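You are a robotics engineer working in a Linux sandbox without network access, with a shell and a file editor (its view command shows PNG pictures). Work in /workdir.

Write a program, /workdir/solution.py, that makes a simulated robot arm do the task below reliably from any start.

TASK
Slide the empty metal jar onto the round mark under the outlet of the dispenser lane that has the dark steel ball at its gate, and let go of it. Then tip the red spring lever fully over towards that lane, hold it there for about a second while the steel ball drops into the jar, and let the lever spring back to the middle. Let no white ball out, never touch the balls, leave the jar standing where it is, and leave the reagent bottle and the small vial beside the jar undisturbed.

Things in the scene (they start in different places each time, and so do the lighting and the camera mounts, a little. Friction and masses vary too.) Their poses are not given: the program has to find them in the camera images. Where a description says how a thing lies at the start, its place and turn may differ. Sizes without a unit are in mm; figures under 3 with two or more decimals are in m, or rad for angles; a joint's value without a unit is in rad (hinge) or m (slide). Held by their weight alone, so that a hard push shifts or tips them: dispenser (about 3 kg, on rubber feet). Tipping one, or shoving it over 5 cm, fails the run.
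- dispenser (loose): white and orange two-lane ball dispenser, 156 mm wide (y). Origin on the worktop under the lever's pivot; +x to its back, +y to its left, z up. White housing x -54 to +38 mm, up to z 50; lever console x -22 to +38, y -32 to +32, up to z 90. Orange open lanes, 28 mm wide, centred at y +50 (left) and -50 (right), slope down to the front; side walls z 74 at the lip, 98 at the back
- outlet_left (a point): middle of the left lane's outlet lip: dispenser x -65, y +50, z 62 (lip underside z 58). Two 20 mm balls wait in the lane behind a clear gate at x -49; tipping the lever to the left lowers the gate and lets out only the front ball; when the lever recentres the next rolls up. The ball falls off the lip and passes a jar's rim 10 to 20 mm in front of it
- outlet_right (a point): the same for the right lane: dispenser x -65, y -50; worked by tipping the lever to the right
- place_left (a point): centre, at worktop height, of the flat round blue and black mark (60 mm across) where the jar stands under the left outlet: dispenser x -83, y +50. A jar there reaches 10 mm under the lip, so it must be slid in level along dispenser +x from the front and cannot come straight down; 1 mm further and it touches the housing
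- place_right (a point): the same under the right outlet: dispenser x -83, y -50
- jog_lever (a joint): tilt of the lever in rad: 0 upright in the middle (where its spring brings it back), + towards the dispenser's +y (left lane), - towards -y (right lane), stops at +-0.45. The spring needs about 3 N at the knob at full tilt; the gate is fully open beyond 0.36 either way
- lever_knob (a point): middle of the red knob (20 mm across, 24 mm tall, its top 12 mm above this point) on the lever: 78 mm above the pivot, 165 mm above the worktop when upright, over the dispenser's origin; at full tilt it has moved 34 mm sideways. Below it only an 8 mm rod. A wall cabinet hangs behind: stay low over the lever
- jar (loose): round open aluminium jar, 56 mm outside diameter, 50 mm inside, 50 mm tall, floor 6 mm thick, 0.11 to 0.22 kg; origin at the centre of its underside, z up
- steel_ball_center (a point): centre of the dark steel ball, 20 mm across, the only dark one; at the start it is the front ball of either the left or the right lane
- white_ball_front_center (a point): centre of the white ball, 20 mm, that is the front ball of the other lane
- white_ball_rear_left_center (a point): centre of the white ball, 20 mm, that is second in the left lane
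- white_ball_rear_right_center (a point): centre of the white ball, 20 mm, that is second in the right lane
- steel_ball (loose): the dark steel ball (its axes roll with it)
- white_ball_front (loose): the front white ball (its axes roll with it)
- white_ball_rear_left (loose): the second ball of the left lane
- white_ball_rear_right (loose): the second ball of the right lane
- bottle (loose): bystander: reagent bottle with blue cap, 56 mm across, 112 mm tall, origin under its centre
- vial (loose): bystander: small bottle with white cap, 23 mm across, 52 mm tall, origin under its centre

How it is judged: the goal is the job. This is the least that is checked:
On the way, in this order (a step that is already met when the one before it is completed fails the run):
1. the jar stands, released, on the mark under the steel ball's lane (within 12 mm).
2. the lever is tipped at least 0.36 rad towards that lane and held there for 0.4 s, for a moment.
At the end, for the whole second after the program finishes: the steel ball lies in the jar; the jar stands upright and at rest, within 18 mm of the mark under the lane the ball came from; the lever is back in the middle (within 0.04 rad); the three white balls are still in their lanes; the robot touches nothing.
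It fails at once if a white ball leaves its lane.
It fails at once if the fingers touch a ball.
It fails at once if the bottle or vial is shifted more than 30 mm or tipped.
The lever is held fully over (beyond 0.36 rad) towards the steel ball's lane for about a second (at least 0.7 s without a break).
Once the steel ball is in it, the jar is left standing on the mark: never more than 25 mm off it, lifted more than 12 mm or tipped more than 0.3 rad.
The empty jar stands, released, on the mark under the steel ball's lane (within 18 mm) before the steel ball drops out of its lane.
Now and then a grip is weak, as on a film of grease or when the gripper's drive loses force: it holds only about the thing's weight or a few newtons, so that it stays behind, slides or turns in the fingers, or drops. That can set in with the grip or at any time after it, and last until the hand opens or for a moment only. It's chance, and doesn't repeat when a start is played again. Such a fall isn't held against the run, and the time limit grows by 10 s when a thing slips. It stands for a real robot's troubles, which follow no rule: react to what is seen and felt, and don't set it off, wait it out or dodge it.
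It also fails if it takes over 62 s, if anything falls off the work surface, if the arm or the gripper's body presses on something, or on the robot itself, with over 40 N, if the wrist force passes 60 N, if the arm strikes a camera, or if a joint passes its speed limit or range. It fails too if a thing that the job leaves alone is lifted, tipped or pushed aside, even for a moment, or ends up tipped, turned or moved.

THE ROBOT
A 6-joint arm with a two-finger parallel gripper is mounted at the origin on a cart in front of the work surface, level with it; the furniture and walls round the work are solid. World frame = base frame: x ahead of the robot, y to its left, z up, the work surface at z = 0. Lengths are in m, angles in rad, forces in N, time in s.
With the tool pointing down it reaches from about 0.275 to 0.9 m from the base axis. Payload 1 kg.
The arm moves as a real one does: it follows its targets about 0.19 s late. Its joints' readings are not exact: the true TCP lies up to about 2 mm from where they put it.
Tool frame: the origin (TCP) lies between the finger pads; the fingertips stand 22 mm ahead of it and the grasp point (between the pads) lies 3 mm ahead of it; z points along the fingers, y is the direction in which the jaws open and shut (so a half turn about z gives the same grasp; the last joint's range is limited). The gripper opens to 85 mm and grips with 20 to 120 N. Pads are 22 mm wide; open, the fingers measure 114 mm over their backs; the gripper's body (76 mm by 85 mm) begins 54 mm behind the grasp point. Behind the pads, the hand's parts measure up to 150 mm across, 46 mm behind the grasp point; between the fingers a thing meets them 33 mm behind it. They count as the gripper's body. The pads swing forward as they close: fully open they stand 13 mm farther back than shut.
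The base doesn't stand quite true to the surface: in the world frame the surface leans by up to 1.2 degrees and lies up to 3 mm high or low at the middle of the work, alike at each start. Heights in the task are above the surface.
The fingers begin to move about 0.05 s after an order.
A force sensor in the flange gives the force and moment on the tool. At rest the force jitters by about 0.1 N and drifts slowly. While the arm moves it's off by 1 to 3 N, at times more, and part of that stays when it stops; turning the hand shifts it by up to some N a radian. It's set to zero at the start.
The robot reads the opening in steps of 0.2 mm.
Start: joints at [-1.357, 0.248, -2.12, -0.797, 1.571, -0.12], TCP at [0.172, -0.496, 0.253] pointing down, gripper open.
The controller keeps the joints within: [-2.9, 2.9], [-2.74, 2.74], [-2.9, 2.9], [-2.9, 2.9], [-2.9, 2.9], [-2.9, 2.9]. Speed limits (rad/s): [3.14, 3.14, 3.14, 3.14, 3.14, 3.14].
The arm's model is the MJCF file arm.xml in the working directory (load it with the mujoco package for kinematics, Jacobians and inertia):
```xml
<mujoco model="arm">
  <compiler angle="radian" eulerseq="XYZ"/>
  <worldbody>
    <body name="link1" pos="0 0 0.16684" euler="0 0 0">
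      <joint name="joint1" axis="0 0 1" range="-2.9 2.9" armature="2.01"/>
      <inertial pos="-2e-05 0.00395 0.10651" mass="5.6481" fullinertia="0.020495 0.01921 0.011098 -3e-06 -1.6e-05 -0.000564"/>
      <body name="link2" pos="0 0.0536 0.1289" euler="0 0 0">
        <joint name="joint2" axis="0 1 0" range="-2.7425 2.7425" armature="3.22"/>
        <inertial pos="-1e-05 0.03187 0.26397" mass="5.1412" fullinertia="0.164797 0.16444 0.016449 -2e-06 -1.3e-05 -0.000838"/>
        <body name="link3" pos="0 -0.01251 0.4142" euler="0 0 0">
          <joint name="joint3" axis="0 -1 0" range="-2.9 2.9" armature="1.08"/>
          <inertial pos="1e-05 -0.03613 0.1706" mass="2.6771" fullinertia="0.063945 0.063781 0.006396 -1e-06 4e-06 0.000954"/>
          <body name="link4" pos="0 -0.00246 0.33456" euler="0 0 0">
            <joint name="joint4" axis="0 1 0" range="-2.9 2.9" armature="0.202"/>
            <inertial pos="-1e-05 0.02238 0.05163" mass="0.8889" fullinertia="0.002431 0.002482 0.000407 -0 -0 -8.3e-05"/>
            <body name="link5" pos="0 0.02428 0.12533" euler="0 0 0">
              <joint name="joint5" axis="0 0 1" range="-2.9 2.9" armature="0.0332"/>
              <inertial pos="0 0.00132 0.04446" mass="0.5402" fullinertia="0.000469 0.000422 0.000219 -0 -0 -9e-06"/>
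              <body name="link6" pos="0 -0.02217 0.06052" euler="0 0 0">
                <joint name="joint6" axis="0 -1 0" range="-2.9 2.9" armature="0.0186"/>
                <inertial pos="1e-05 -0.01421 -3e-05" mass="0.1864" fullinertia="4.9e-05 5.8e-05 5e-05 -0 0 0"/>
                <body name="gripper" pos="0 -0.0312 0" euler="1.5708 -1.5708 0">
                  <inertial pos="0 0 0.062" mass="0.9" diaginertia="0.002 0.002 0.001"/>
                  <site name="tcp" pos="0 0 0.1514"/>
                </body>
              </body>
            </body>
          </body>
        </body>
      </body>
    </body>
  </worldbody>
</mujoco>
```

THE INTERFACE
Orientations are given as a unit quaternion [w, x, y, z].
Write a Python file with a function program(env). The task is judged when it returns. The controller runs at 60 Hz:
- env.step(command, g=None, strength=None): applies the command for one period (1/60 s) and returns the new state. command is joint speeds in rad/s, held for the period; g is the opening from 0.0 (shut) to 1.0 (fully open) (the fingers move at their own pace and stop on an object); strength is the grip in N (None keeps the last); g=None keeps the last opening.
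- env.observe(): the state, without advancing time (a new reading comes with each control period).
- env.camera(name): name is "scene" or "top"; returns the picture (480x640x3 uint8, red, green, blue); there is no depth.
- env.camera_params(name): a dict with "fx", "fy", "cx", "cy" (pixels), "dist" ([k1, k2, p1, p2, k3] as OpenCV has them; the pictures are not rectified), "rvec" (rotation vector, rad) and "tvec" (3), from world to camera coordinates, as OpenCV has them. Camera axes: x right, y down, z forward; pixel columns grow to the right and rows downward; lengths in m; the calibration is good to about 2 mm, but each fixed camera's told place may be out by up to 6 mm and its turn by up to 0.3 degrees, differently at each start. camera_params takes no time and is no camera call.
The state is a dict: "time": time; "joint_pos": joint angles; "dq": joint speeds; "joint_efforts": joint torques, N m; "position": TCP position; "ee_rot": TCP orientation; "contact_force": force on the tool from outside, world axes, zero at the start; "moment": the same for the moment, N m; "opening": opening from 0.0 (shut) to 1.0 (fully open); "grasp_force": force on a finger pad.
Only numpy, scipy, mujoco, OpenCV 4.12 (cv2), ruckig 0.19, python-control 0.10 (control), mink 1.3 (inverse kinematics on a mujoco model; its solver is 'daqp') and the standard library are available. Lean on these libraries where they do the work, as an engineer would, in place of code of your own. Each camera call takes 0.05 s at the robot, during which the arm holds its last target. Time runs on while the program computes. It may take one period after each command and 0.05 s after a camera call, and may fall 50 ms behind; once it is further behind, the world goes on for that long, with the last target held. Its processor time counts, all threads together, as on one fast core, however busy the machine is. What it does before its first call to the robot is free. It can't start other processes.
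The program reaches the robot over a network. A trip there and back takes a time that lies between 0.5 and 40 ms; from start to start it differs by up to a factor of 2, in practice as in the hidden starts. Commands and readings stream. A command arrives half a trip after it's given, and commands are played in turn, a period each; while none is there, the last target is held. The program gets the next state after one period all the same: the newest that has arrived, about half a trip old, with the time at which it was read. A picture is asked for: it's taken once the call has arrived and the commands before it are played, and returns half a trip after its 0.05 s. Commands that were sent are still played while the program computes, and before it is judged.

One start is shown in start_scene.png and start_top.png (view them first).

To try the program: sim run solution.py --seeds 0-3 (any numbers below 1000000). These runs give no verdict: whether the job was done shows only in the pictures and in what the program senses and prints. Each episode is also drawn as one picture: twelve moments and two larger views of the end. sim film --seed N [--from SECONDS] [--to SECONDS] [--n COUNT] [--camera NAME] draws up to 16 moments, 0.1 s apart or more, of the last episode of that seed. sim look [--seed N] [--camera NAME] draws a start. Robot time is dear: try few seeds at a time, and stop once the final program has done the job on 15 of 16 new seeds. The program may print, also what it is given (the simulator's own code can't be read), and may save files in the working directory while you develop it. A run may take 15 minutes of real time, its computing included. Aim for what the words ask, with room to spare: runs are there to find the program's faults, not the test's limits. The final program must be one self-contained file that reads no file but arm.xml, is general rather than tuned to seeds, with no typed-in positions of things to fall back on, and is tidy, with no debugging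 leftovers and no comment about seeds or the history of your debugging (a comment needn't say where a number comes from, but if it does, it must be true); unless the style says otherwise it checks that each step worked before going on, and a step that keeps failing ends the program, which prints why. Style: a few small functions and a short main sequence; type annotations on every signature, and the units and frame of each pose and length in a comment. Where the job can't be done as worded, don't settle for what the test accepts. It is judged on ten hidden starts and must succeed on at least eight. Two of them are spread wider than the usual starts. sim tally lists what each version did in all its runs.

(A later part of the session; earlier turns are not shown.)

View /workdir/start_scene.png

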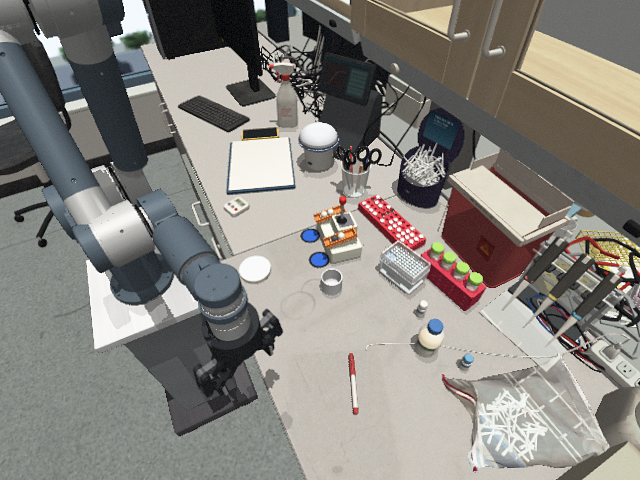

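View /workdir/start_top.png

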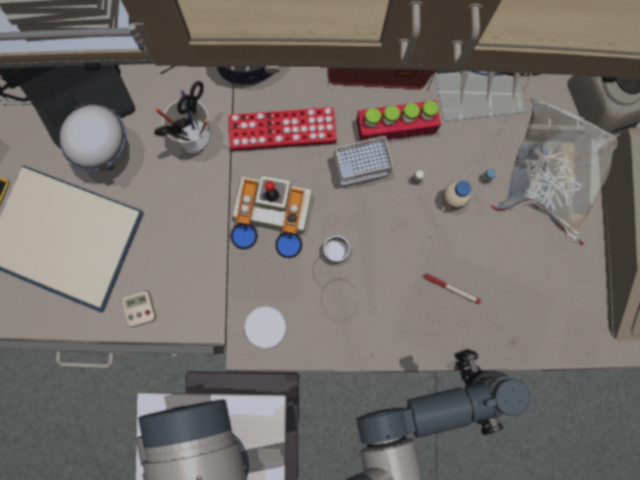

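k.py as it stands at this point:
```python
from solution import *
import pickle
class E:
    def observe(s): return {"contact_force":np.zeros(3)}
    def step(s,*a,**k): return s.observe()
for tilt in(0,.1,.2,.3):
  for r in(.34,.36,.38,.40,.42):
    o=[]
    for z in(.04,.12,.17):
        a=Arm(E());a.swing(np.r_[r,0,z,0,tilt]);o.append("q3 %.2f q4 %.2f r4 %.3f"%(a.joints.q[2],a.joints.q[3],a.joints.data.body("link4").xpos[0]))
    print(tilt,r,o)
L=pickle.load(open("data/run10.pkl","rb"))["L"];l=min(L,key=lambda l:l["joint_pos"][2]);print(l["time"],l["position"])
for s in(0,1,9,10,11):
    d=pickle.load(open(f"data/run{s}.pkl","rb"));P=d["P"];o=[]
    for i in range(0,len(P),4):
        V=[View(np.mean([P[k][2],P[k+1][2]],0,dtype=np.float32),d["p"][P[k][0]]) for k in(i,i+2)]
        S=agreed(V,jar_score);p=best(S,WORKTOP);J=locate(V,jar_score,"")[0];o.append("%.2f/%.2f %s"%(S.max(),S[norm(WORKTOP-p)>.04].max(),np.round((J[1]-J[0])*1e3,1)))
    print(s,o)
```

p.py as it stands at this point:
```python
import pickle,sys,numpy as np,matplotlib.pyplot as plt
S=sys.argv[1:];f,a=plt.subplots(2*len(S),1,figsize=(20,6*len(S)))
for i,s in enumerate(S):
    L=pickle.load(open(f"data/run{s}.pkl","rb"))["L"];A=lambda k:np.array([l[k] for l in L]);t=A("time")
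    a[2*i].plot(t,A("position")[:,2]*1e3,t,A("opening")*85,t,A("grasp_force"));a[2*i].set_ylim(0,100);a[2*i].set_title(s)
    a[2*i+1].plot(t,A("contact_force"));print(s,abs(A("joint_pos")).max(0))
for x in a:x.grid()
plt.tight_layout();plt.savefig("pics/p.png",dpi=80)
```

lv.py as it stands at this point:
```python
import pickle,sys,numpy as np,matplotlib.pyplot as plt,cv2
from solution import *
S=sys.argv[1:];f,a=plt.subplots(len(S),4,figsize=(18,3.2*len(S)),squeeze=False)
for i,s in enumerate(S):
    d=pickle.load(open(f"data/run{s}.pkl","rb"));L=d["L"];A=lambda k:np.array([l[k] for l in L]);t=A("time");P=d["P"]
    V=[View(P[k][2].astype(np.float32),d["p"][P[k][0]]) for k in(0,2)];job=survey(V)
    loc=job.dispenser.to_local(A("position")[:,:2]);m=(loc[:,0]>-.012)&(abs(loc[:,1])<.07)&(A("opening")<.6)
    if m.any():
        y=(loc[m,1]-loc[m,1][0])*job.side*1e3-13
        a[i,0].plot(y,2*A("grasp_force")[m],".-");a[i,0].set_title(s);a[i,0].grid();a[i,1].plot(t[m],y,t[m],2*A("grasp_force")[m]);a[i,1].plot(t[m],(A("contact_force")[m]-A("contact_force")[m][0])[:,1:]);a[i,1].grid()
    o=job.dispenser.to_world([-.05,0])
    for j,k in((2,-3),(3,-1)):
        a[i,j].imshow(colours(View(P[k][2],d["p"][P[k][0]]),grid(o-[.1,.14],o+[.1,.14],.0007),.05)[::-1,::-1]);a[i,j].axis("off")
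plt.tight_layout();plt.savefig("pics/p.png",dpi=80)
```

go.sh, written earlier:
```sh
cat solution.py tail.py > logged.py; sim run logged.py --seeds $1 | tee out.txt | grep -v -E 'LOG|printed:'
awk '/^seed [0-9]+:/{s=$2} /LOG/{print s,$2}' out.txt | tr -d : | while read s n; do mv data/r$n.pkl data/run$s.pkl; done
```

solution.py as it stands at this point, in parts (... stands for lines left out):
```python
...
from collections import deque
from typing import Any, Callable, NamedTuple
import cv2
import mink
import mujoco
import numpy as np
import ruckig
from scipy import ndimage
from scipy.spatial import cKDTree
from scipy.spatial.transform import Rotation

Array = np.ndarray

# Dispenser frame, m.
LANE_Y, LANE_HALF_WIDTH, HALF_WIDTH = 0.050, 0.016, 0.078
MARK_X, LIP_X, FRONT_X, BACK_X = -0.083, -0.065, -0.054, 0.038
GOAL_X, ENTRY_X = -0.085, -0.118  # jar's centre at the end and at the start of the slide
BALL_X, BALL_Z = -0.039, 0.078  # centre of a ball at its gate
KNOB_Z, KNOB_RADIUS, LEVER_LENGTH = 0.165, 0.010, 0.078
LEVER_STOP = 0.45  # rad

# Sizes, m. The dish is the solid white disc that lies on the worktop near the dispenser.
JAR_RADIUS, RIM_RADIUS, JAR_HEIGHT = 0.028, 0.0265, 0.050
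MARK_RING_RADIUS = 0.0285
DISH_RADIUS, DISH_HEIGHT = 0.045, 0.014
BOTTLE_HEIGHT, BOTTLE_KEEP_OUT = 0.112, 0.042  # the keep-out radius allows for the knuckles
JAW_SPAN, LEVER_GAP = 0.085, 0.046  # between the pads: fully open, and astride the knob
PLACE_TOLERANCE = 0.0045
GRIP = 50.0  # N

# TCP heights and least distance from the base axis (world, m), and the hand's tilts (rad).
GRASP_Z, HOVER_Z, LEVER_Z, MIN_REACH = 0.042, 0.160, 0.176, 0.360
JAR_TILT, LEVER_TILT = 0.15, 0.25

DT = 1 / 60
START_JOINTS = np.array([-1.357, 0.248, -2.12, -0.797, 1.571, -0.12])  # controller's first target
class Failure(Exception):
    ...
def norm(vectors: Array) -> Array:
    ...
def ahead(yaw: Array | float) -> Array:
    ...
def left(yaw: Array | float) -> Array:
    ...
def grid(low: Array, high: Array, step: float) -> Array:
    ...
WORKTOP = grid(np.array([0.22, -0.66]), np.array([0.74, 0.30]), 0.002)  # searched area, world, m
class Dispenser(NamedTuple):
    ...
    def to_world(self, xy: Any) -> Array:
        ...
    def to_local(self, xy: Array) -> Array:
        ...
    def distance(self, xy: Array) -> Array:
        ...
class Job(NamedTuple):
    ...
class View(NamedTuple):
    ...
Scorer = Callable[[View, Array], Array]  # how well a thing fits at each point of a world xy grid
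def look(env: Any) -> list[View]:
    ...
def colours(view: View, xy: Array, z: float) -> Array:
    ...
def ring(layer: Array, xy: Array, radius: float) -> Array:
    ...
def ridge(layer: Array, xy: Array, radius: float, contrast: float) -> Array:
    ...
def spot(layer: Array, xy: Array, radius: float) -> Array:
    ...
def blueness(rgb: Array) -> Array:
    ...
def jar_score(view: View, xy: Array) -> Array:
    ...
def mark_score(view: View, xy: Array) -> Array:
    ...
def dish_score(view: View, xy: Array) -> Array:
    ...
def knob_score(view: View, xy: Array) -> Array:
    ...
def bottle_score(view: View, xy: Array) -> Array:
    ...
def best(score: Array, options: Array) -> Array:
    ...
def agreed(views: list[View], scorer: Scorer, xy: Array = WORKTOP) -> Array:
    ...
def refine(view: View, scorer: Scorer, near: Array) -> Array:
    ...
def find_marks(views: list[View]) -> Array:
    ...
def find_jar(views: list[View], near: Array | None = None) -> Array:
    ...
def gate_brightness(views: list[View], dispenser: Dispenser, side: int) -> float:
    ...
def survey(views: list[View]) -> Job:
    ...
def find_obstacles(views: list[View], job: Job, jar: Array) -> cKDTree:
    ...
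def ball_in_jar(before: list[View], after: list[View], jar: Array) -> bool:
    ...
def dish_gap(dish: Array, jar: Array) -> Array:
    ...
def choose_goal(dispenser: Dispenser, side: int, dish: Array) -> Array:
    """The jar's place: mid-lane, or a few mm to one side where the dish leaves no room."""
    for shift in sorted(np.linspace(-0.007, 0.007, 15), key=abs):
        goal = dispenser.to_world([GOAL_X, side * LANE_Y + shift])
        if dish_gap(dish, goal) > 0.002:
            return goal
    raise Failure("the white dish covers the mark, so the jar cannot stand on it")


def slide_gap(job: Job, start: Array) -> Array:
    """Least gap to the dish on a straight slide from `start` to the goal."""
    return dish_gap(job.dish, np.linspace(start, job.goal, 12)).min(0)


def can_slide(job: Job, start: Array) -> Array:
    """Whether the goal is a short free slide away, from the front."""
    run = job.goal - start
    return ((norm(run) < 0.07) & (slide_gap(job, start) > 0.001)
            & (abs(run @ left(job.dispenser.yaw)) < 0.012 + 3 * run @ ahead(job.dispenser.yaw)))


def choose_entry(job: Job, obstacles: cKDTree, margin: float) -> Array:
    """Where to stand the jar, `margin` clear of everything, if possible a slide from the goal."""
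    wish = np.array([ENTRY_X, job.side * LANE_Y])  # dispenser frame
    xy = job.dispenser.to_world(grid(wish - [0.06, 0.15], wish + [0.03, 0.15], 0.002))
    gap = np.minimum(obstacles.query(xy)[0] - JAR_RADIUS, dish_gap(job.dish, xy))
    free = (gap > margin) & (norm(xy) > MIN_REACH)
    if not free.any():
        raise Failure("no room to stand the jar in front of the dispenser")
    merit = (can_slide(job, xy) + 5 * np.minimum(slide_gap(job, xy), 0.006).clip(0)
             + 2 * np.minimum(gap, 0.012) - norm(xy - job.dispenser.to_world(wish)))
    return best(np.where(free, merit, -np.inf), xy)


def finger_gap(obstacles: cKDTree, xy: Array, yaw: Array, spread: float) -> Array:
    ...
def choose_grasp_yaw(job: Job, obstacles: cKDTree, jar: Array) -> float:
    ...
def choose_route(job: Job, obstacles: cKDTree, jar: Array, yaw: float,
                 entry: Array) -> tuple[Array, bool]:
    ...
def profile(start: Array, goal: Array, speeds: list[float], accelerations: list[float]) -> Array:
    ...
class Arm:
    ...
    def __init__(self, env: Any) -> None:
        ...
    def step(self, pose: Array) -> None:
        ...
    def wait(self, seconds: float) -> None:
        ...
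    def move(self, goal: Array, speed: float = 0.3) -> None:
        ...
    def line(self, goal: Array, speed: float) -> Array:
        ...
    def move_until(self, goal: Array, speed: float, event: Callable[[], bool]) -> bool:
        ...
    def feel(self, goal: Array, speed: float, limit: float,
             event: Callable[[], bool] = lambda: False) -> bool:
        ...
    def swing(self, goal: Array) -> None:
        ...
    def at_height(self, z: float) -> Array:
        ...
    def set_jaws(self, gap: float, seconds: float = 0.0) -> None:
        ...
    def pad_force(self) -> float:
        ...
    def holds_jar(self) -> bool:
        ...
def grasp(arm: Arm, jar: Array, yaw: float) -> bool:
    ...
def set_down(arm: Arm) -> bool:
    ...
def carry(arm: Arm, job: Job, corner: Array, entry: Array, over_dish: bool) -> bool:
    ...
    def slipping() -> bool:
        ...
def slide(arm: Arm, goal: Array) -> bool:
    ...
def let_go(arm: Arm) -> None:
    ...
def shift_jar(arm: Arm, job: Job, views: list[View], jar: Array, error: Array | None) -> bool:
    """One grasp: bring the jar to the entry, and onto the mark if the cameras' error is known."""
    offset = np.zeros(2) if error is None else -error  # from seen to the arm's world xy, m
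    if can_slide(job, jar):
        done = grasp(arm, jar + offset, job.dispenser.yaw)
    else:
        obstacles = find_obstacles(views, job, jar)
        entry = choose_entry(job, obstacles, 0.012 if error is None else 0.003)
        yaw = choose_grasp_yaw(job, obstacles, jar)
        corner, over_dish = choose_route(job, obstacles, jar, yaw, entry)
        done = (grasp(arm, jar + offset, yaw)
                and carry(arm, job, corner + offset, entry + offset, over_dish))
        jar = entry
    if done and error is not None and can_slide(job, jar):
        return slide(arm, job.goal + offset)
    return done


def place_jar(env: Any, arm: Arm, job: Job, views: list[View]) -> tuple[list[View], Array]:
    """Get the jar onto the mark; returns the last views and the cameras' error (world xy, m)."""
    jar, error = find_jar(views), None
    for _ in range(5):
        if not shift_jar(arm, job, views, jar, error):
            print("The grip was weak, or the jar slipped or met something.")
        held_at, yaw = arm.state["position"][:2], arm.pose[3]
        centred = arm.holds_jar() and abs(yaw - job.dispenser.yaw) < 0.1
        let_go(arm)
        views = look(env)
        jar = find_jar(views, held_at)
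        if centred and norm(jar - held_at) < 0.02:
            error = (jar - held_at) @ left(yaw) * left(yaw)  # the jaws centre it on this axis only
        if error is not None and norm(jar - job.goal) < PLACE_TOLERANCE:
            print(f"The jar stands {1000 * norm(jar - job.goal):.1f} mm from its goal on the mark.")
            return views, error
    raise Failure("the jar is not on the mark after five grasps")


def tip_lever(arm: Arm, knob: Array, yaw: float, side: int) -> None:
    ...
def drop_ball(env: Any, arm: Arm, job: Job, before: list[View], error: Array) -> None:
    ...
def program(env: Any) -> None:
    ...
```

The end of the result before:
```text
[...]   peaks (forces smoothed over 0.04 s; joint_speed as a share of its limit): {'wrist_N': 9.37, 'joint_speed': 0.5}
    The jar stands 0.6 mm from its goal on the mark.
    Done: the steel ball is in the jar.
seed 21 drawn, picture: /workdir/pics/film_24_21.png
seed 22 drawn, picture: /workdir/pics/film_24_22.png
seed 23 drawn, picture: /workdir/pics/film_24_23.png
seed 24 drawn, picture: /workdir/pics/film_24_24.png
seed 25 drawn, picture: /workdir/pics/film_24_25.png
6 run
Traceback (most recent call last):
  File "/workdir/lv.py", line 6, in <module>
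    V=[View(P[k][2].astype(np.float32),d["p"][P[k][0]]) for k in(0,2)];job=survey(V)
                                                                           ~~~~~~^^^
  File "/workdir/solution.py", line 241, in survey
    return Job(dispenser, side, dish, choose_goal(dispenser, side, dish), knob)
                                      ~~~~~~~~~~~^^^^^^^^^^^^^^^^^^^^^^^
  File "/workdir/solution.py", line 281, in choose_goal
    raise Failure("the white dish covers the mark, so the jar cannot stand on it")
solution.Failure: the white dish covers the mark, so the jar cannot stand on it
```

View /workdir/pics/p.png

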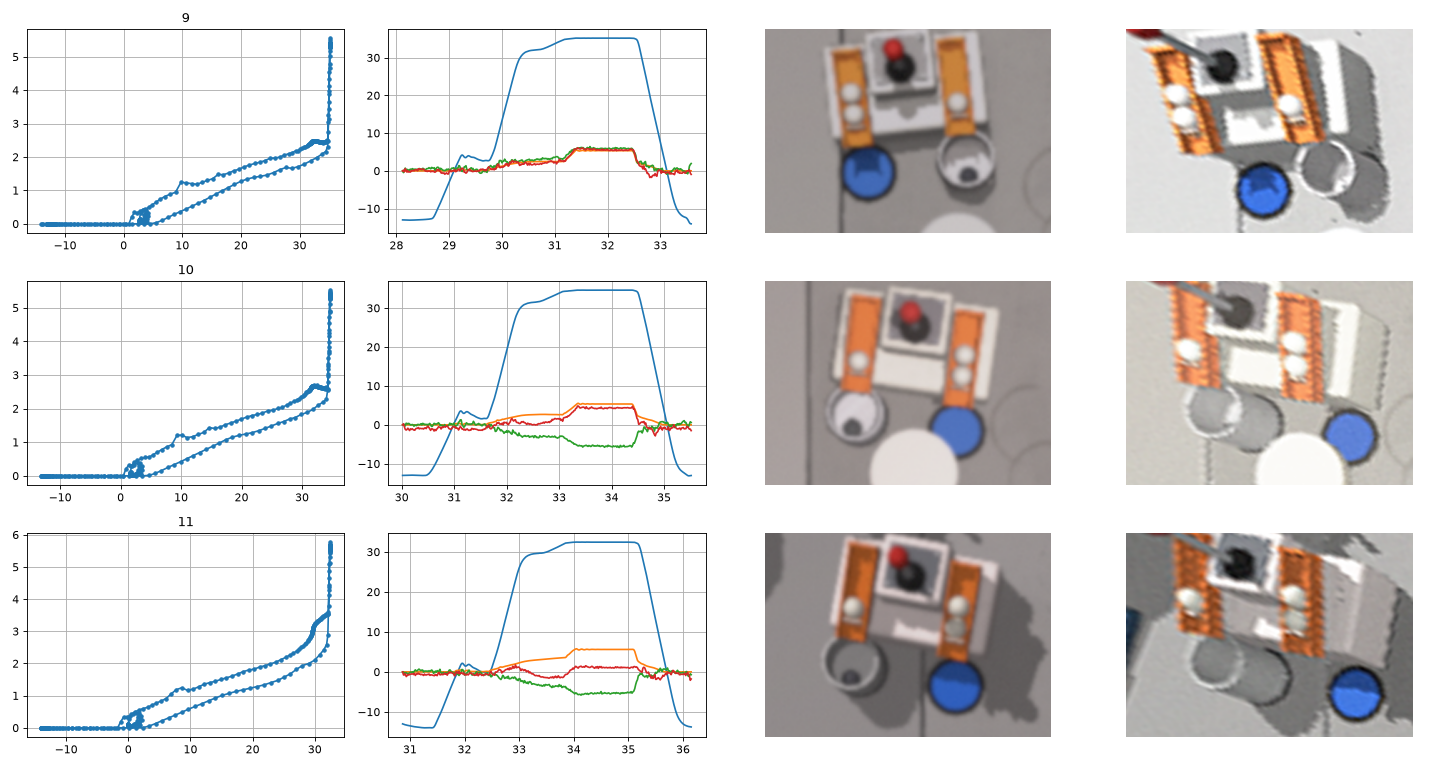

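```bash
cd /workdir; cat > k.py <<'E'
import solution
from solution import *
import pickle,glob
solution.choose_goal=lambda d,s,x:d.to_world([GOAL_X,s*LANE_Y])
T=[]
for f in sorted(glob.glob("data/s*.pkl")+glob.glob("data/run2?.pkl")):
    d=pickle.load(open(f,"rb"))
    V=[View(d["P"][k][2].astype(np.float32),d["p"][d["P"][k][0]]) for k in(0,2)] if "P" in d else [View(d[c][0].astype(np.float32),d[c+"_p"]) for c in("top","scene")]
    j=survey(V);print(f,j.side,np.round(j.dispenser.origin,3),round(j.dispenser.yaw,2),"dish",np.round(j.dish,3),np.round(j.dispenser.to_local(j.dish),3),round(dish_gap(j.dish,j.goal),3),"jar",np.round(find_jar(V),3))
    if "20" in f or "21" in f:
        o=j.dispenser.to_world([-.08,0]);T.append(np.hstack([colours(v,grid(o-.14,o+.14,.0005),.01)[::-1,::-1,::-1][:550,:550] for v in V]))
cv2.imwrite("pics/p.png",np.vstack(T).clip(0,255).astype(np.uint8))
E
python3 k.py; sim tally
```

View /workdir/pics/p.png

```text
data/run20.pkl -1 [ 0.51  -0.151] 0.01 dish [ 0.355 -0.191] [-0.156 -0.038] -0.001 jar [ 0.387 -0.325]
data/run21.pkl -1 [ 0.513 -0.083] -0.16 dish [ 0.339 -0.119] [-0.166 -0.063] 0.009 jar [ 0.394 -0.388]
data/run22.pkl 1 [ 0.588 -0.087] 0.06 dish [ 0.34  -0.111] [-0.248 -0.009] 0.101 jar [ 0.479 -0.286]
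data/run23.pkl 1 [ 0.584 -0.116] -0.16 dish [ 0.382 -0.107] [-0.201 -0.022] 0.064 jar [ 0.433 -0.324]
data/run24.pkl -1 [ 0.509 -0.084] 0.01 dish [ 0.308 -0.087] [-0.201 -0.001] 0.053 jar [ 0.355 -0.276]
data/run25.pkl -1 [ 0.526 -0.165] -0.05 dish [ 0.336 -0.185] [-0.189 -0.03 ] 0.033 jar [ 0.411 -0.399]
data/s0.pkl -1 [0.573 0.025] -0.19 dish [ 0.349 -0.107] [-0.195 -0.172] 0.091 jar [ 0.44  -0.321]
data/s1.pkl 1 [ 0.59  -0.002] 0.18 dish [ 0.32  -0.089] [-0.281 -0.036] 0.141 jar [ 0.464 -0.344]
data/s10.pkl 1 [ 0.503 -0.138] -0.14 dish [ 0.37  -0.133] [-0.132 -0.014] 0.007 jar [ 0.476 -0.334]
data/s11.pkl 1 [ 0.543 -0.032] -0.19 dish [ 0.348 -0.149] [-0.17  -0.151] 0.145 jar [ 0.379 -0.248]
data/s2.pkl -1 [ 0.563 -0.04 ] -0.16 dish [ 0.292 -0.189] [-0.243 -0.191] 0.139 jar [ 0.471 -0.233]
data/s3.pkl -1 [ 0.606 -0.027] 0.04 dish [ 0.331 -0.14 ] [-0.279 -0.102] 0.128 jar [ 0.574 -0.397]
data/s4.pkl 1 [0.58  0.015] -0.17 dish [ 0.295 -0.136] [-0.256 -0.197] 0.228 jar [ 0.431 -0.304]
data/s5.pkl -1 [ 0.517 -0.02 ] -0.09 dish [ 0.335 -0.099] [-0.175 -0.095] 0.028 jar [ 0.471 -0.301]
data/s6.pkl -1 [ 0.538 -0.102] -0.05 dish [ 0.302 -0.127] [-0.234 -0.036] 0.077 jar [ 0.545 -0.389]
data/s7.pkl 1 [ 0.542 -0.077] -0.11 dish [ 0.336 -0.09 ] [-0.203 -0.036] 0.073 jar [ 0.41  -0.363]
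data/s8.pkl -1 [0.562 0.055] 0.12 dish [ 0.373 -0.092] [-0.205 -0.125] 0.068 jar [ 0.499 -0.23 ]
data/s9.pkl -1 [ 0.521 -0.094] 0.11 dish [ 0.347 -0.145] [-0.179 -0.032] 0.023 jar [ 0.558 -0.438]
version 1, grab.py: 2 runs, on seeds 0-1; peak wrist force 0 N, highest fall 0 mm, largest shift of a thing to be left alone 0 mm
version 2, grab.py: 10 runs, on seeds 2-11; peak wrist force 0 N, highest fall 0 mm, largest shift of a thing to be left alone 0 mm
version 3, probe.py: 1 runs, on seeds 10; peak wrist force 21 N, highest fall 0 mm, largest shift of a thing to be left alone 1 mm
version 4, logged.py: 2 runs, on seeds 0-1; peak wrist force 9 N, highest fall 62 mm, largest shift of a thing to be left alone 0 mm
version 5, logged.py: 3 runs, on seeds 9-11; peak wrist force 11 N, highest fall 58 mm, largest shift of a thing to be left alone 0 mm
version 6, logged.py: 6 runs, on seeds 20-25; peak wrist force 12 N, highest fall 62 mm, largest shift of a thing to be left alone 0 mm
The program as it stands hasn't run.
```

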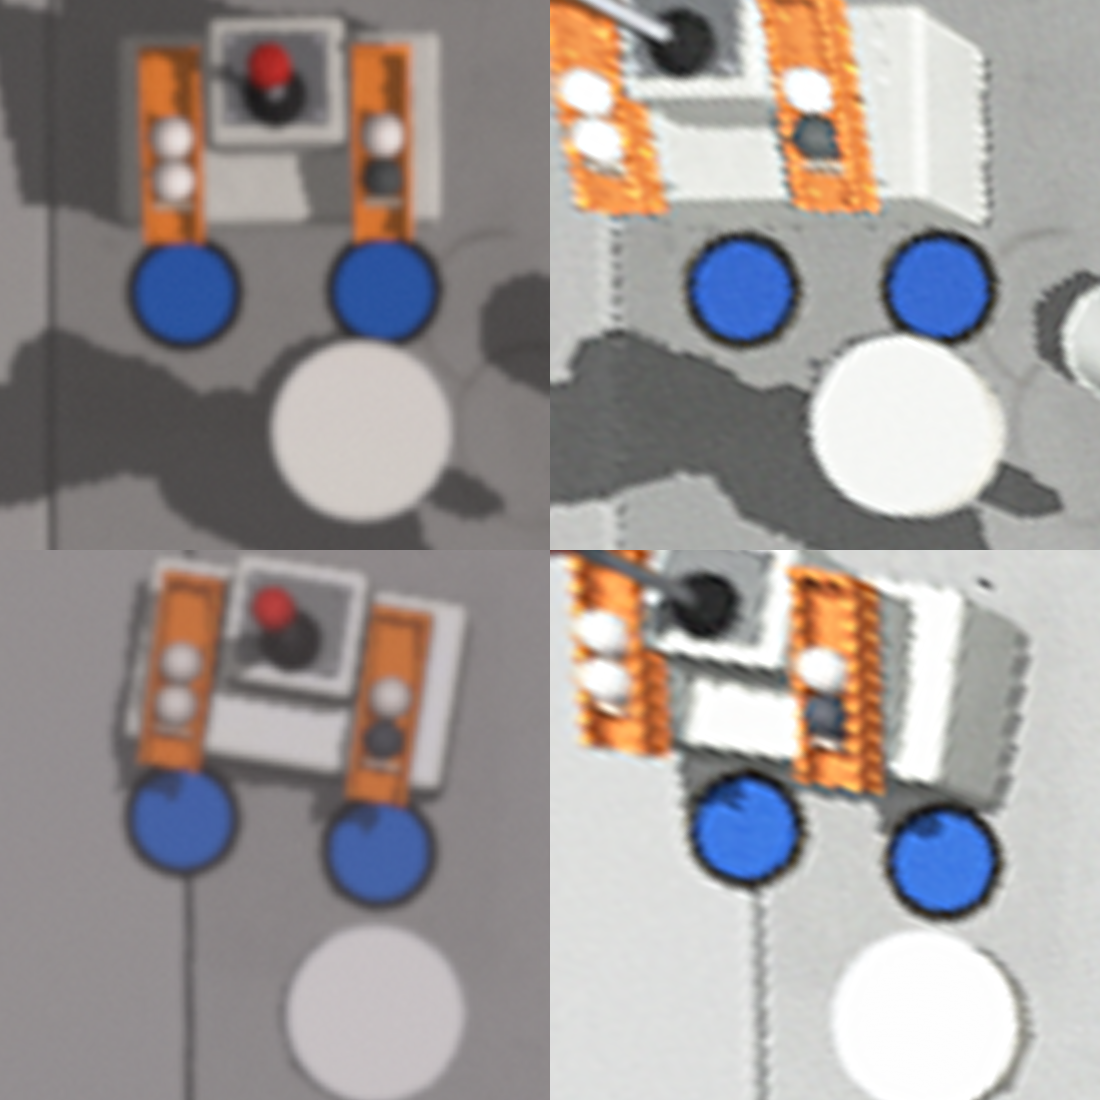

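```bash
cd /workdir; python3 - <<'E'
s=open("solution.py").read()
def between(a,b,new):
    global s
    i=s.index(a);j=s.index(b,i);s=s[:i]+new+s[j:]
def r(a,b):
    global s
    assert s.count(a)==1,a
    s=s.replace(a,b)
between("    for shift in sorted","def slide_gap",'''    wish = np.array([GOAL_X, side * LANE_Y])  # dispenser frame
    places = grid(wish - [0, 0.008], wish + [0.0016, 0.0081], 0.0005)
    gap = dish_gap(dish, dispenser.to_world(places))
    if gap.max() < 0.0002:
        raise Failure("the white dish lies on the mark, and the jar would have to push it aside")
    return dispenser.to_world(best(np.minimum(gap, 0.002) - 0.05 * norm(places - wish), places))


''')
between("    run = job.goal - start","def choose_entry",'''    run = job.goal - start
    free = (slide_gap(job, start) > 0) & (run @ ahead(job.dispenser.yaw) > 0)
    return (norm(run) < 0.012) | (free & (norm(run) < 0.08))


''')
r("a short free slide away, from the front.","a short free slide away, from the front or slantwise past the dish.")
r('''    else:
        obstacles =''','''    elif job.dispenser.distance(jar) < JAR_RADIUS + 0.002:
        raise Failure("the jar is stuck between a lip and the dish")
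    else:
        obstacles =''')
open("solution.py","w").write(s)
E
cat > k.py <<'E'
from solution import *
from collections import Counter
g=np.random.default_rng(0);U=g.uniform
for w in(0,.025):
  C=Counter();G=[]
  for i in range(600):
    d=Dispenser(np.array([U(.5-w,.61+w),U(-.17-w,.06+w)]),U(-.2-4*w,.2+4*w));dish=np.array([U(.29,.385),U(-.195,-.085)]);s=g.choice([1,-1])
    jar=np.array([U(.35-w,.58+w),U(-.44-w,-.23+w)])
    if d.distance(dish)<.05 or dish_gap(dish,jar)<.01 or d.distance(jar)<.06: continue
    try: goal=choose_goal(d,s,dish)
    except Failure: C["covered"]+=1;continue
    if dish_gap(dish,goal)>.03 and i%6: C["easy"]+=1;continue
    j=Job(d,s,dish,goal,d.origin);ob=cKDTree(WORKTOP[d.distance(WORKTOP)==0])
    e=choose_entry(j,ob,.012);e2=choose_entry(j,ob,.003);k=(bool(can_slide(j,e)),bool(can_slide(j,e2)));C[k]+=1
    if not k[1]: print("no slide",s,d.to_local(dish).round(3),d.to_local(goal).round(4))
    y=choose_grasp_yaw(j,ob,jar);c,o=choose_route(j,ob,jar,y,e);P=np.r_[np.linspace(jar,c),np.linspace(c,e)];G.append((d.distance(P).min()-.028,norm(P).min()))
  print(w,C,np.sort(G,0)[:4].round(3))
E
python3 k.py; sh go.sh 20; python3 p.py 20 21;cp pics/p.png pics/q.png; python3 lv.py 20 21 22 23 24 25; sim tally | tail -2
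```

View /workdir/pics/p.png

```text
0 Counter({'easy': 440, (True, True): 134, 'covered': 8}) [[0.011 0.377]
 [0.011 0.38 ]
 [0.011 0.38 ]
 [0.011 0.381]]
0.025 Counter({'easy': 417, (True, True): 117, 'covered': 14}) [[0.008 0.362]
 [0.01  0.364]
 [0.012 0.37 ]
 [0.012 0.379]]
seed 20: ran (35.76 s, 1.18 s of it while the program computed)
  peaks (forces smoothed over 0.04 s; joint_speed as a share of its limit): {'wrist_N': 12.22, 'joint_speed': 0.43}
    The grip was weak, or the jar slipped or met something.
    The jar stands 2.1 mm from its goal on the mark.
    Done: the steel ball is in the jar.
seed 20 drawn, picture: /workdir/pics/film_25_20.png
1 run
20 [1.35700387 0.90729215 2.54913454 1.90115246 1.7035999  0.86635133]
21 [1.35700248 1.00703137 2.72950847 2.29072553 1.63562473 0.36429101]
version 7, logged.py: 1 runs, on seeds 20; peak wrist force 12 N, highest fall 54 mm, largest shift of a thing to be left alone 0 mm
The program as it stands hasn't run.
```

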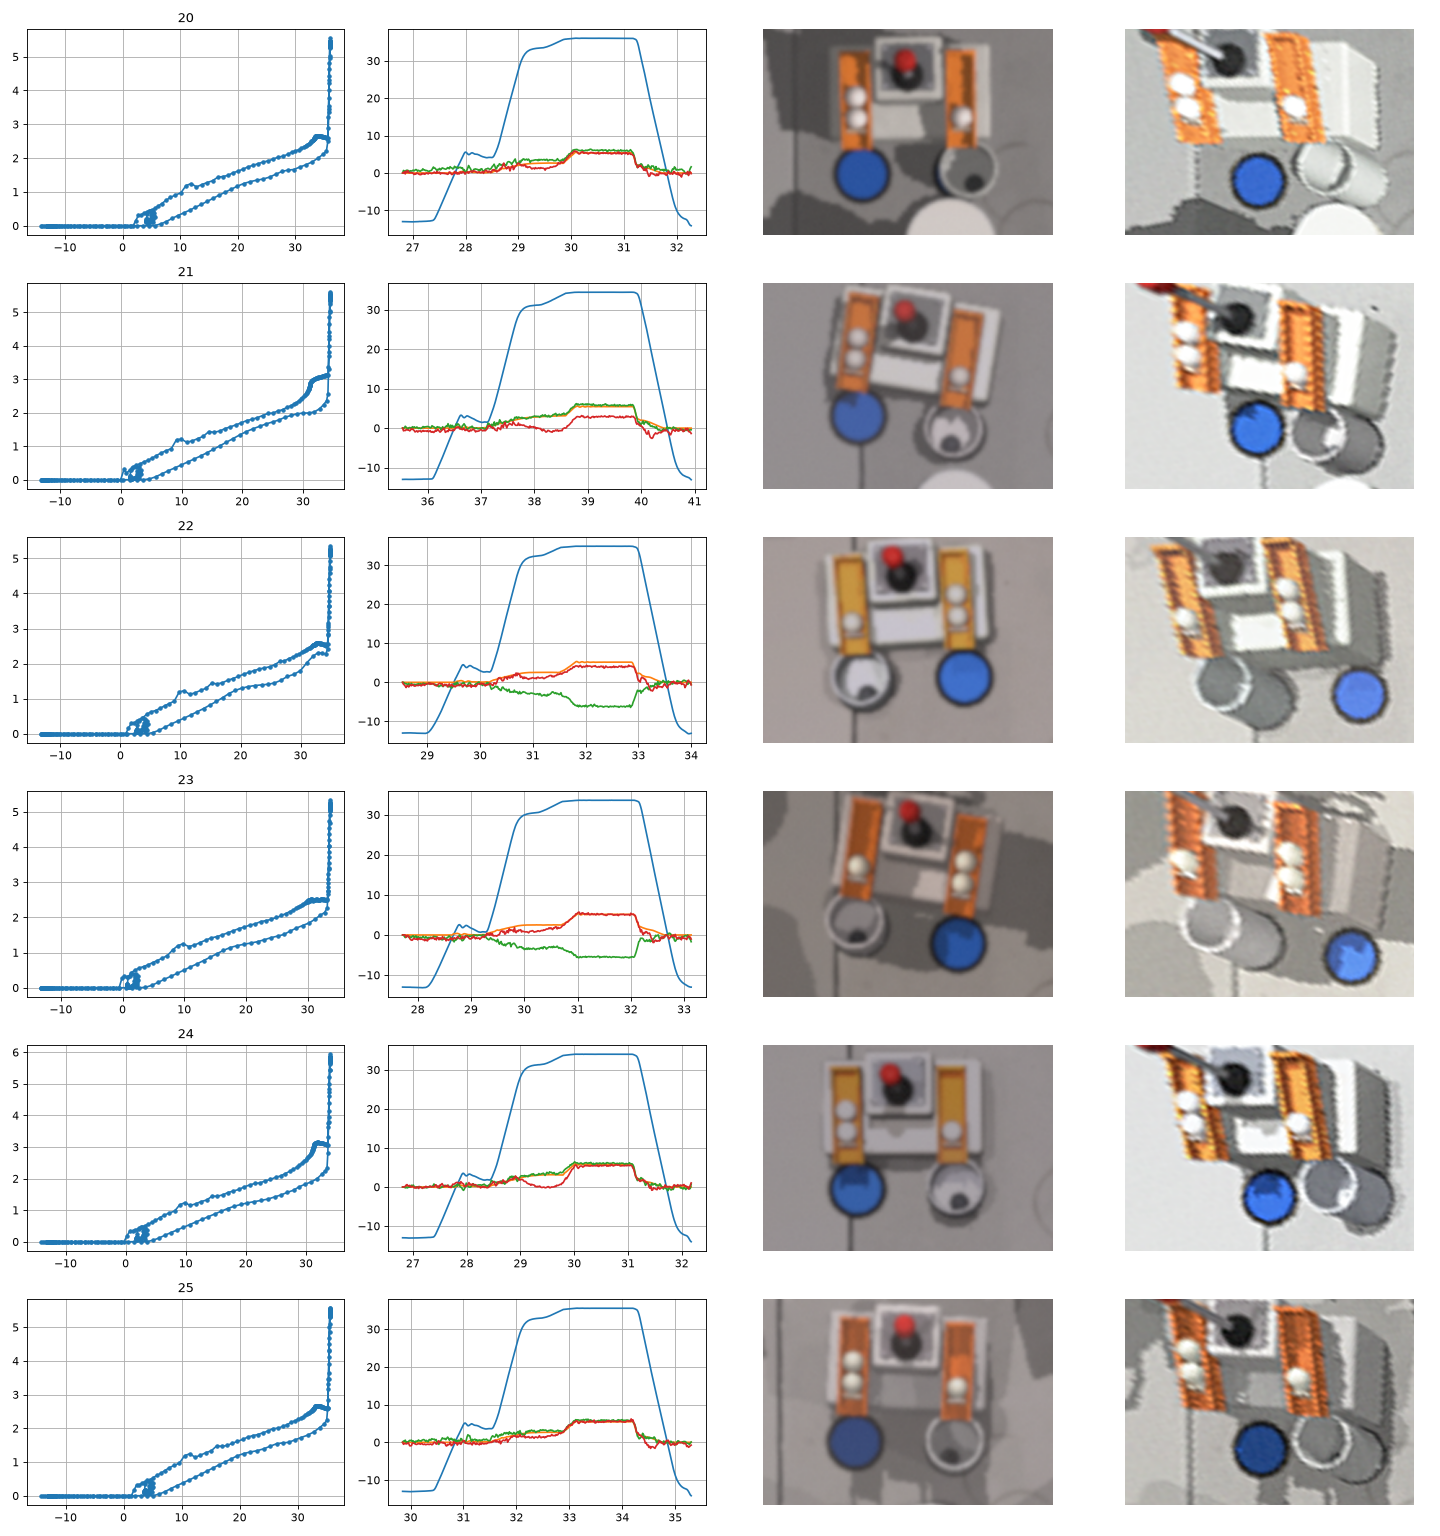

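```bash
cd /workdir; cat > k.py <<'E'
from solution import *
import pickle,sys
np.set_printoptions(precision=1,suppress=True)
d=pickle.load(open(f"data/run{sys.argv[1]}.pkl","rb"));P=d["P"]
VV=[[View(np.mean([P[k][2],P[k+1][2]],0,dtype=np.float32),d["p"][P[k][0]]) for k in(i,i+2)] for i in range(0,len(P),4)]
j=survey(VV[0]);f=lambda p:j.dispenser.to_local(p)*1e3
print("goal",f(j.goal),[f(find_jar(V)) for V in VV],[f(refine(V[0],dish_score,j.dish)) for V in VV])
for l in d["L"][::7]:
    if float(sys.argv[2])<l["time"]<float(sys.argv[3]): print("%.2f"%l["time"],f(l["position"][:2]),"%.1f"%(l["position"][2]*1e3),l["contact_force"],"%.1f %.1f"%(l["opening"]*85,l["grasp_force"]))
E
python3 k.py 20 18 22
```

```text
goal [-83.5 -58. ] [array([-126.1, -171.9]), array([ -91.1, -102.4]), array([-85.2, -58.8]), array([-85.8, -58.8])] [array([-157. ,  -40.4]), array([-156.3,  -39.7]), array([-157. ,  -40.4]), array([-157. ,  -39.7])]
18.10 [-91.2 -96.6] 42.9 [-4.2 -3.9 -2. ] 53.7 57.3
18.22 [-90.9 -96.9] 43.7 [-4.  -4.1 -1.7] 53.7 57.3
18.33 [-91.  -96.7] 43.9 [-3.9 -4.2 -1.9] 53.7 57.3
18.45 [-91.3 -96.5] 44.0 [-4.1 -4.4 -1.7] 53.7 57.3
18.57 [-91.4 -94.1] 43.5 [-4.1 -3.7 -2. ] 53.5 55.7
18.68 [-90.  -91.8] 44.9 [-4.1 -4.4 -1.5] 53.5 57.0
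18.80 [-89.6 -88.6] 44.9 [-4.5 -4.  -2.5] 53.5 57.0
18.92 [-88.7 -86.1] 45.6 [-3.7 -4.1 -2.4] 53.5 57.0
19.03 [-88.3 -83.1] 45.3 [-3.8 -4.3 -1.9] 53.5 57.0
19.15 [-88.  -80.1] 44.9 [-3.5 -4.2 -2.2] 53.5 57.0
19.27 [-87.6 -77.2] 44.6 [-3.5 -4.4 -1.8] 53.5 57.0
19.38 [-87.2 -74.2] 44.5 [-4.4 -4.2 -1.9] 53.5 57.0
19.50 [-86.7 -71.3] 44.4 [-4.3 -3.9 -2.2] 53.5 57.0
19.62 [-86.2 -68.4] 44.4 [-4.2 -4.2 -1.9] 53.5 57.0
19.73 [-85.7 -65.5] 44.4 [-3.6 -4.4 -1.7] 53.5 57.0
19.85 [-85.2 -62.6] 44.4 [-3.9 -4.2 -2.1] 53.5 57.0
19.97 [-85.  -59.9] 44.3 [-4.3 -4.2 -2.2] 53.5 56.9
20.08 [-84.9 -57.3] 44.3 [-6.5 -4.7 -0.4] 53.5 57.0
20.20 [-84.8 -55. ] 44.3 [-8.8 -5.7  0.1] 53.5 57.2
20.32 [-84.7 -54.1] 44.2 [-9.8 -5.7  1.6] 53.5 57.4
20.43 [-84.7 -53.8] 44.3 [-9.2 -5.8  0.7] 53.5 57.4
20.55 [-84.8 -53.6] 44.3 [-8.5 -5.5  0.5] 53.5 57.4
20.67 [-84.8 -53.5] 44.3 [-9.  -5.9  0.8] 53.5 57.4
20.78 [-84.8 -53.6] 44.2 [-9.6 -5.1  2. ] 53.5 57.6
20.90 [-84.7 -53.6] 44.2 [-13.5  -3.    9.2] 53.5 58.5
21.02 [-84.7 -53.6] 44.2 [-11.3  -4.1   6.7] 53.5 58.3
21.13 [-84.7 -53.6] 44.2 [-10.3  -4.5   6.3] 53.5 58.3
21.25 [-83.7 -52.2] 43.8 [-2.8 -1.8 -2.4] 57.0 0.0
21.37 [-83.5 -52.6] 44.0 [-4.1 -5.2 -0.6] 73.2 0.0
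21.48 [-83.8 -52.8] 44.1 [-4.2 -3.7 -0.6] 84.9 0.0
21.60 [-84. -53.] 44.2 [-4.  -3.9 -0.7] 84.9 0.0
21.72 [-84.2 -53.3] 44.3 [-4.1 -4.  -0.9] 84.9 0.0
21.83 [-84.4 -53.5] 44.5 [-3.8 -4.  -0.7] 84.9 0.0
21.95 [-85.  -53.4] 47.9 [-4.7 -4.6 -1.6] 84.9 0.0
```

```bash
cd /workdir; python3 - <<'E'
s=open("solution.py").read()
def r(a,b):
    global s
    assert s.count(a)==1,a
    s=s.replace(a,b)
r("-0.085, -0.118","-0.0855, -0.118")
r('''        if error is not None and norm(jar - job.goal) < PLACE_TOLERANCE:
            print(f"The jar stands {1000 * norm(jar - job.goal):.1f} mm from its goal on the mark.")
''','''        off_mark = norm(job.dispenser.to_local(jar) - [MARK_X, job.side * LANE_Y])
        if error is not None and norm(jar - job.goal) < GOAL_TOLERANCE and off_mark < MARK_TOLERANCE:
            print(f"The jar stands {1000 * off_mark:.1f} mm from the mark's centre.")
''')
r("PLACE_TOLERANCE = 0.0045","GOAL_TOLERANCE, MARK_TOLERANCE = 0.0045, 0.010")
open("solution.py","w").write(s)
E
sim run solution.py --seeds 100-107 | grep -v printed; sim tally | tail -2
```

```text
seed 100: ran (36.19 s, 1.07 s of it while the program computed)
  peaks (forces smoothed over 0.04 s; joint_speed as a share of its limit): {'wrist_N': 7.6, 'joint_speed': 0.46}
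    The jar stands 1.6 mm from the mark's centre.
    Done: the steel ball is in the jar.
seed 101: ran (38.53 s, 1.6 s of it while the program computed)
  peaks (forces smoothed over 0.04 s; joint_speed as a share of its limit): {'wrist_N': 7.56, 'joint_speed': 0.47}
    The jar stands 2.2 mm from the mark's centre.
    Done: the steel ball is in the jar.
seed 102: ran (42.72 s, 1.25 s of it while the program computed)
  peaks (forces smoothed over 0.04 s; joint_speed as a share of its limit): {'wrist_N': 7.55, 'joint_speed': 0.48}
    The jar stands 2.0 mm from the mark's centre.
    Done: the steel ball is in the jar.
seed 103: ran (37.28 s, 1.13 s of it while the program computed)
  peaks (forces smoothed over 0.04 s; joint_speed as a share of its limit): {'wrist_N': 7.28, 'joint_speed': 0.41}
    The jar stands 3.2 mm from the mark's centre.
    Done: the steel ball is in the jar.
seed 104: ran (40.7 s, 1.28 s of it while the program computed)
  peaks (forces smoothed over 0.04 s; joint_speed as a share of its limit): {'wrist_N': 7.7, 'joint_speed': 0.47}
    The jar stands 2.7 mm from the mark's centre.
    Done: the steel ball is in the jar.
seed 105: ran (39.29 s, 1.09 s of it while the program computed)
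  peaks (forces smoothed over 0.04 s; joint_speed as a share of its limit): {'wrist_N': 9.05, 'joint_speed': 0.48}
    The jar stands 1.8 mm from the mark's centre.
    Done: the steel ball is in the jar.
seed 106: ran (47.73 s, 1.18 s of it while the program computed)
  peaks (forces smoothed over 0.04 s; joint_speed as a share of its limit): {'wrist_N': 11.63, 'joint_speed': 0.48}
    The grip was weak, or the jar slipped or met something.
    The jar stands 1.2 mm from the mark's centre.
    Done: the steel ball is in the jar.
seed 107: ran (37.93 s, 0.62 s of it while the program computed)
  peaks (forces smoothed over 0.04 s; joint_speed as a share of its limit): {'wrist_N': 8.19, 'joint_speed': 0.45}
    The grip was weak, or the jar slipped or met something.
    The jar stands 2.0 mm from the mark's centre.
    Done: the steel ball is in the jar.
seed 100 drawn, picture: /workdir/pics/film_33_100.png
seed 101 drawn, picture: /workdir/pics/film_33_101.png
seed 102 drawn, picture: /workdir/pics/film_33_102.png
seed 103 drawn, picture: /workdir/pics/film_33_103.png
seed 104 drawn, picture: /workdir/pics/film_33_104.png
seed 105 drawn, picture: /workdir/pics/film_33_105.png
seed 106 drawn, picture: /workdir/pics/film_33_106.png
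seed 107 drawn, picture: /workdir/pics/film_33_107.png
8 run
version 7, logged.py: 1 runs, on seeds 20; peak wrist force 12 N, highest fall 54 mm, largest shift of a thing to be left alone 0 mm
version 8, solution.py as it stands: 8 runs, on seeds 100-107; peak wrist force 12 N, highest fall 63 mm, largest shift of a thing to be left alone 0 mm
```

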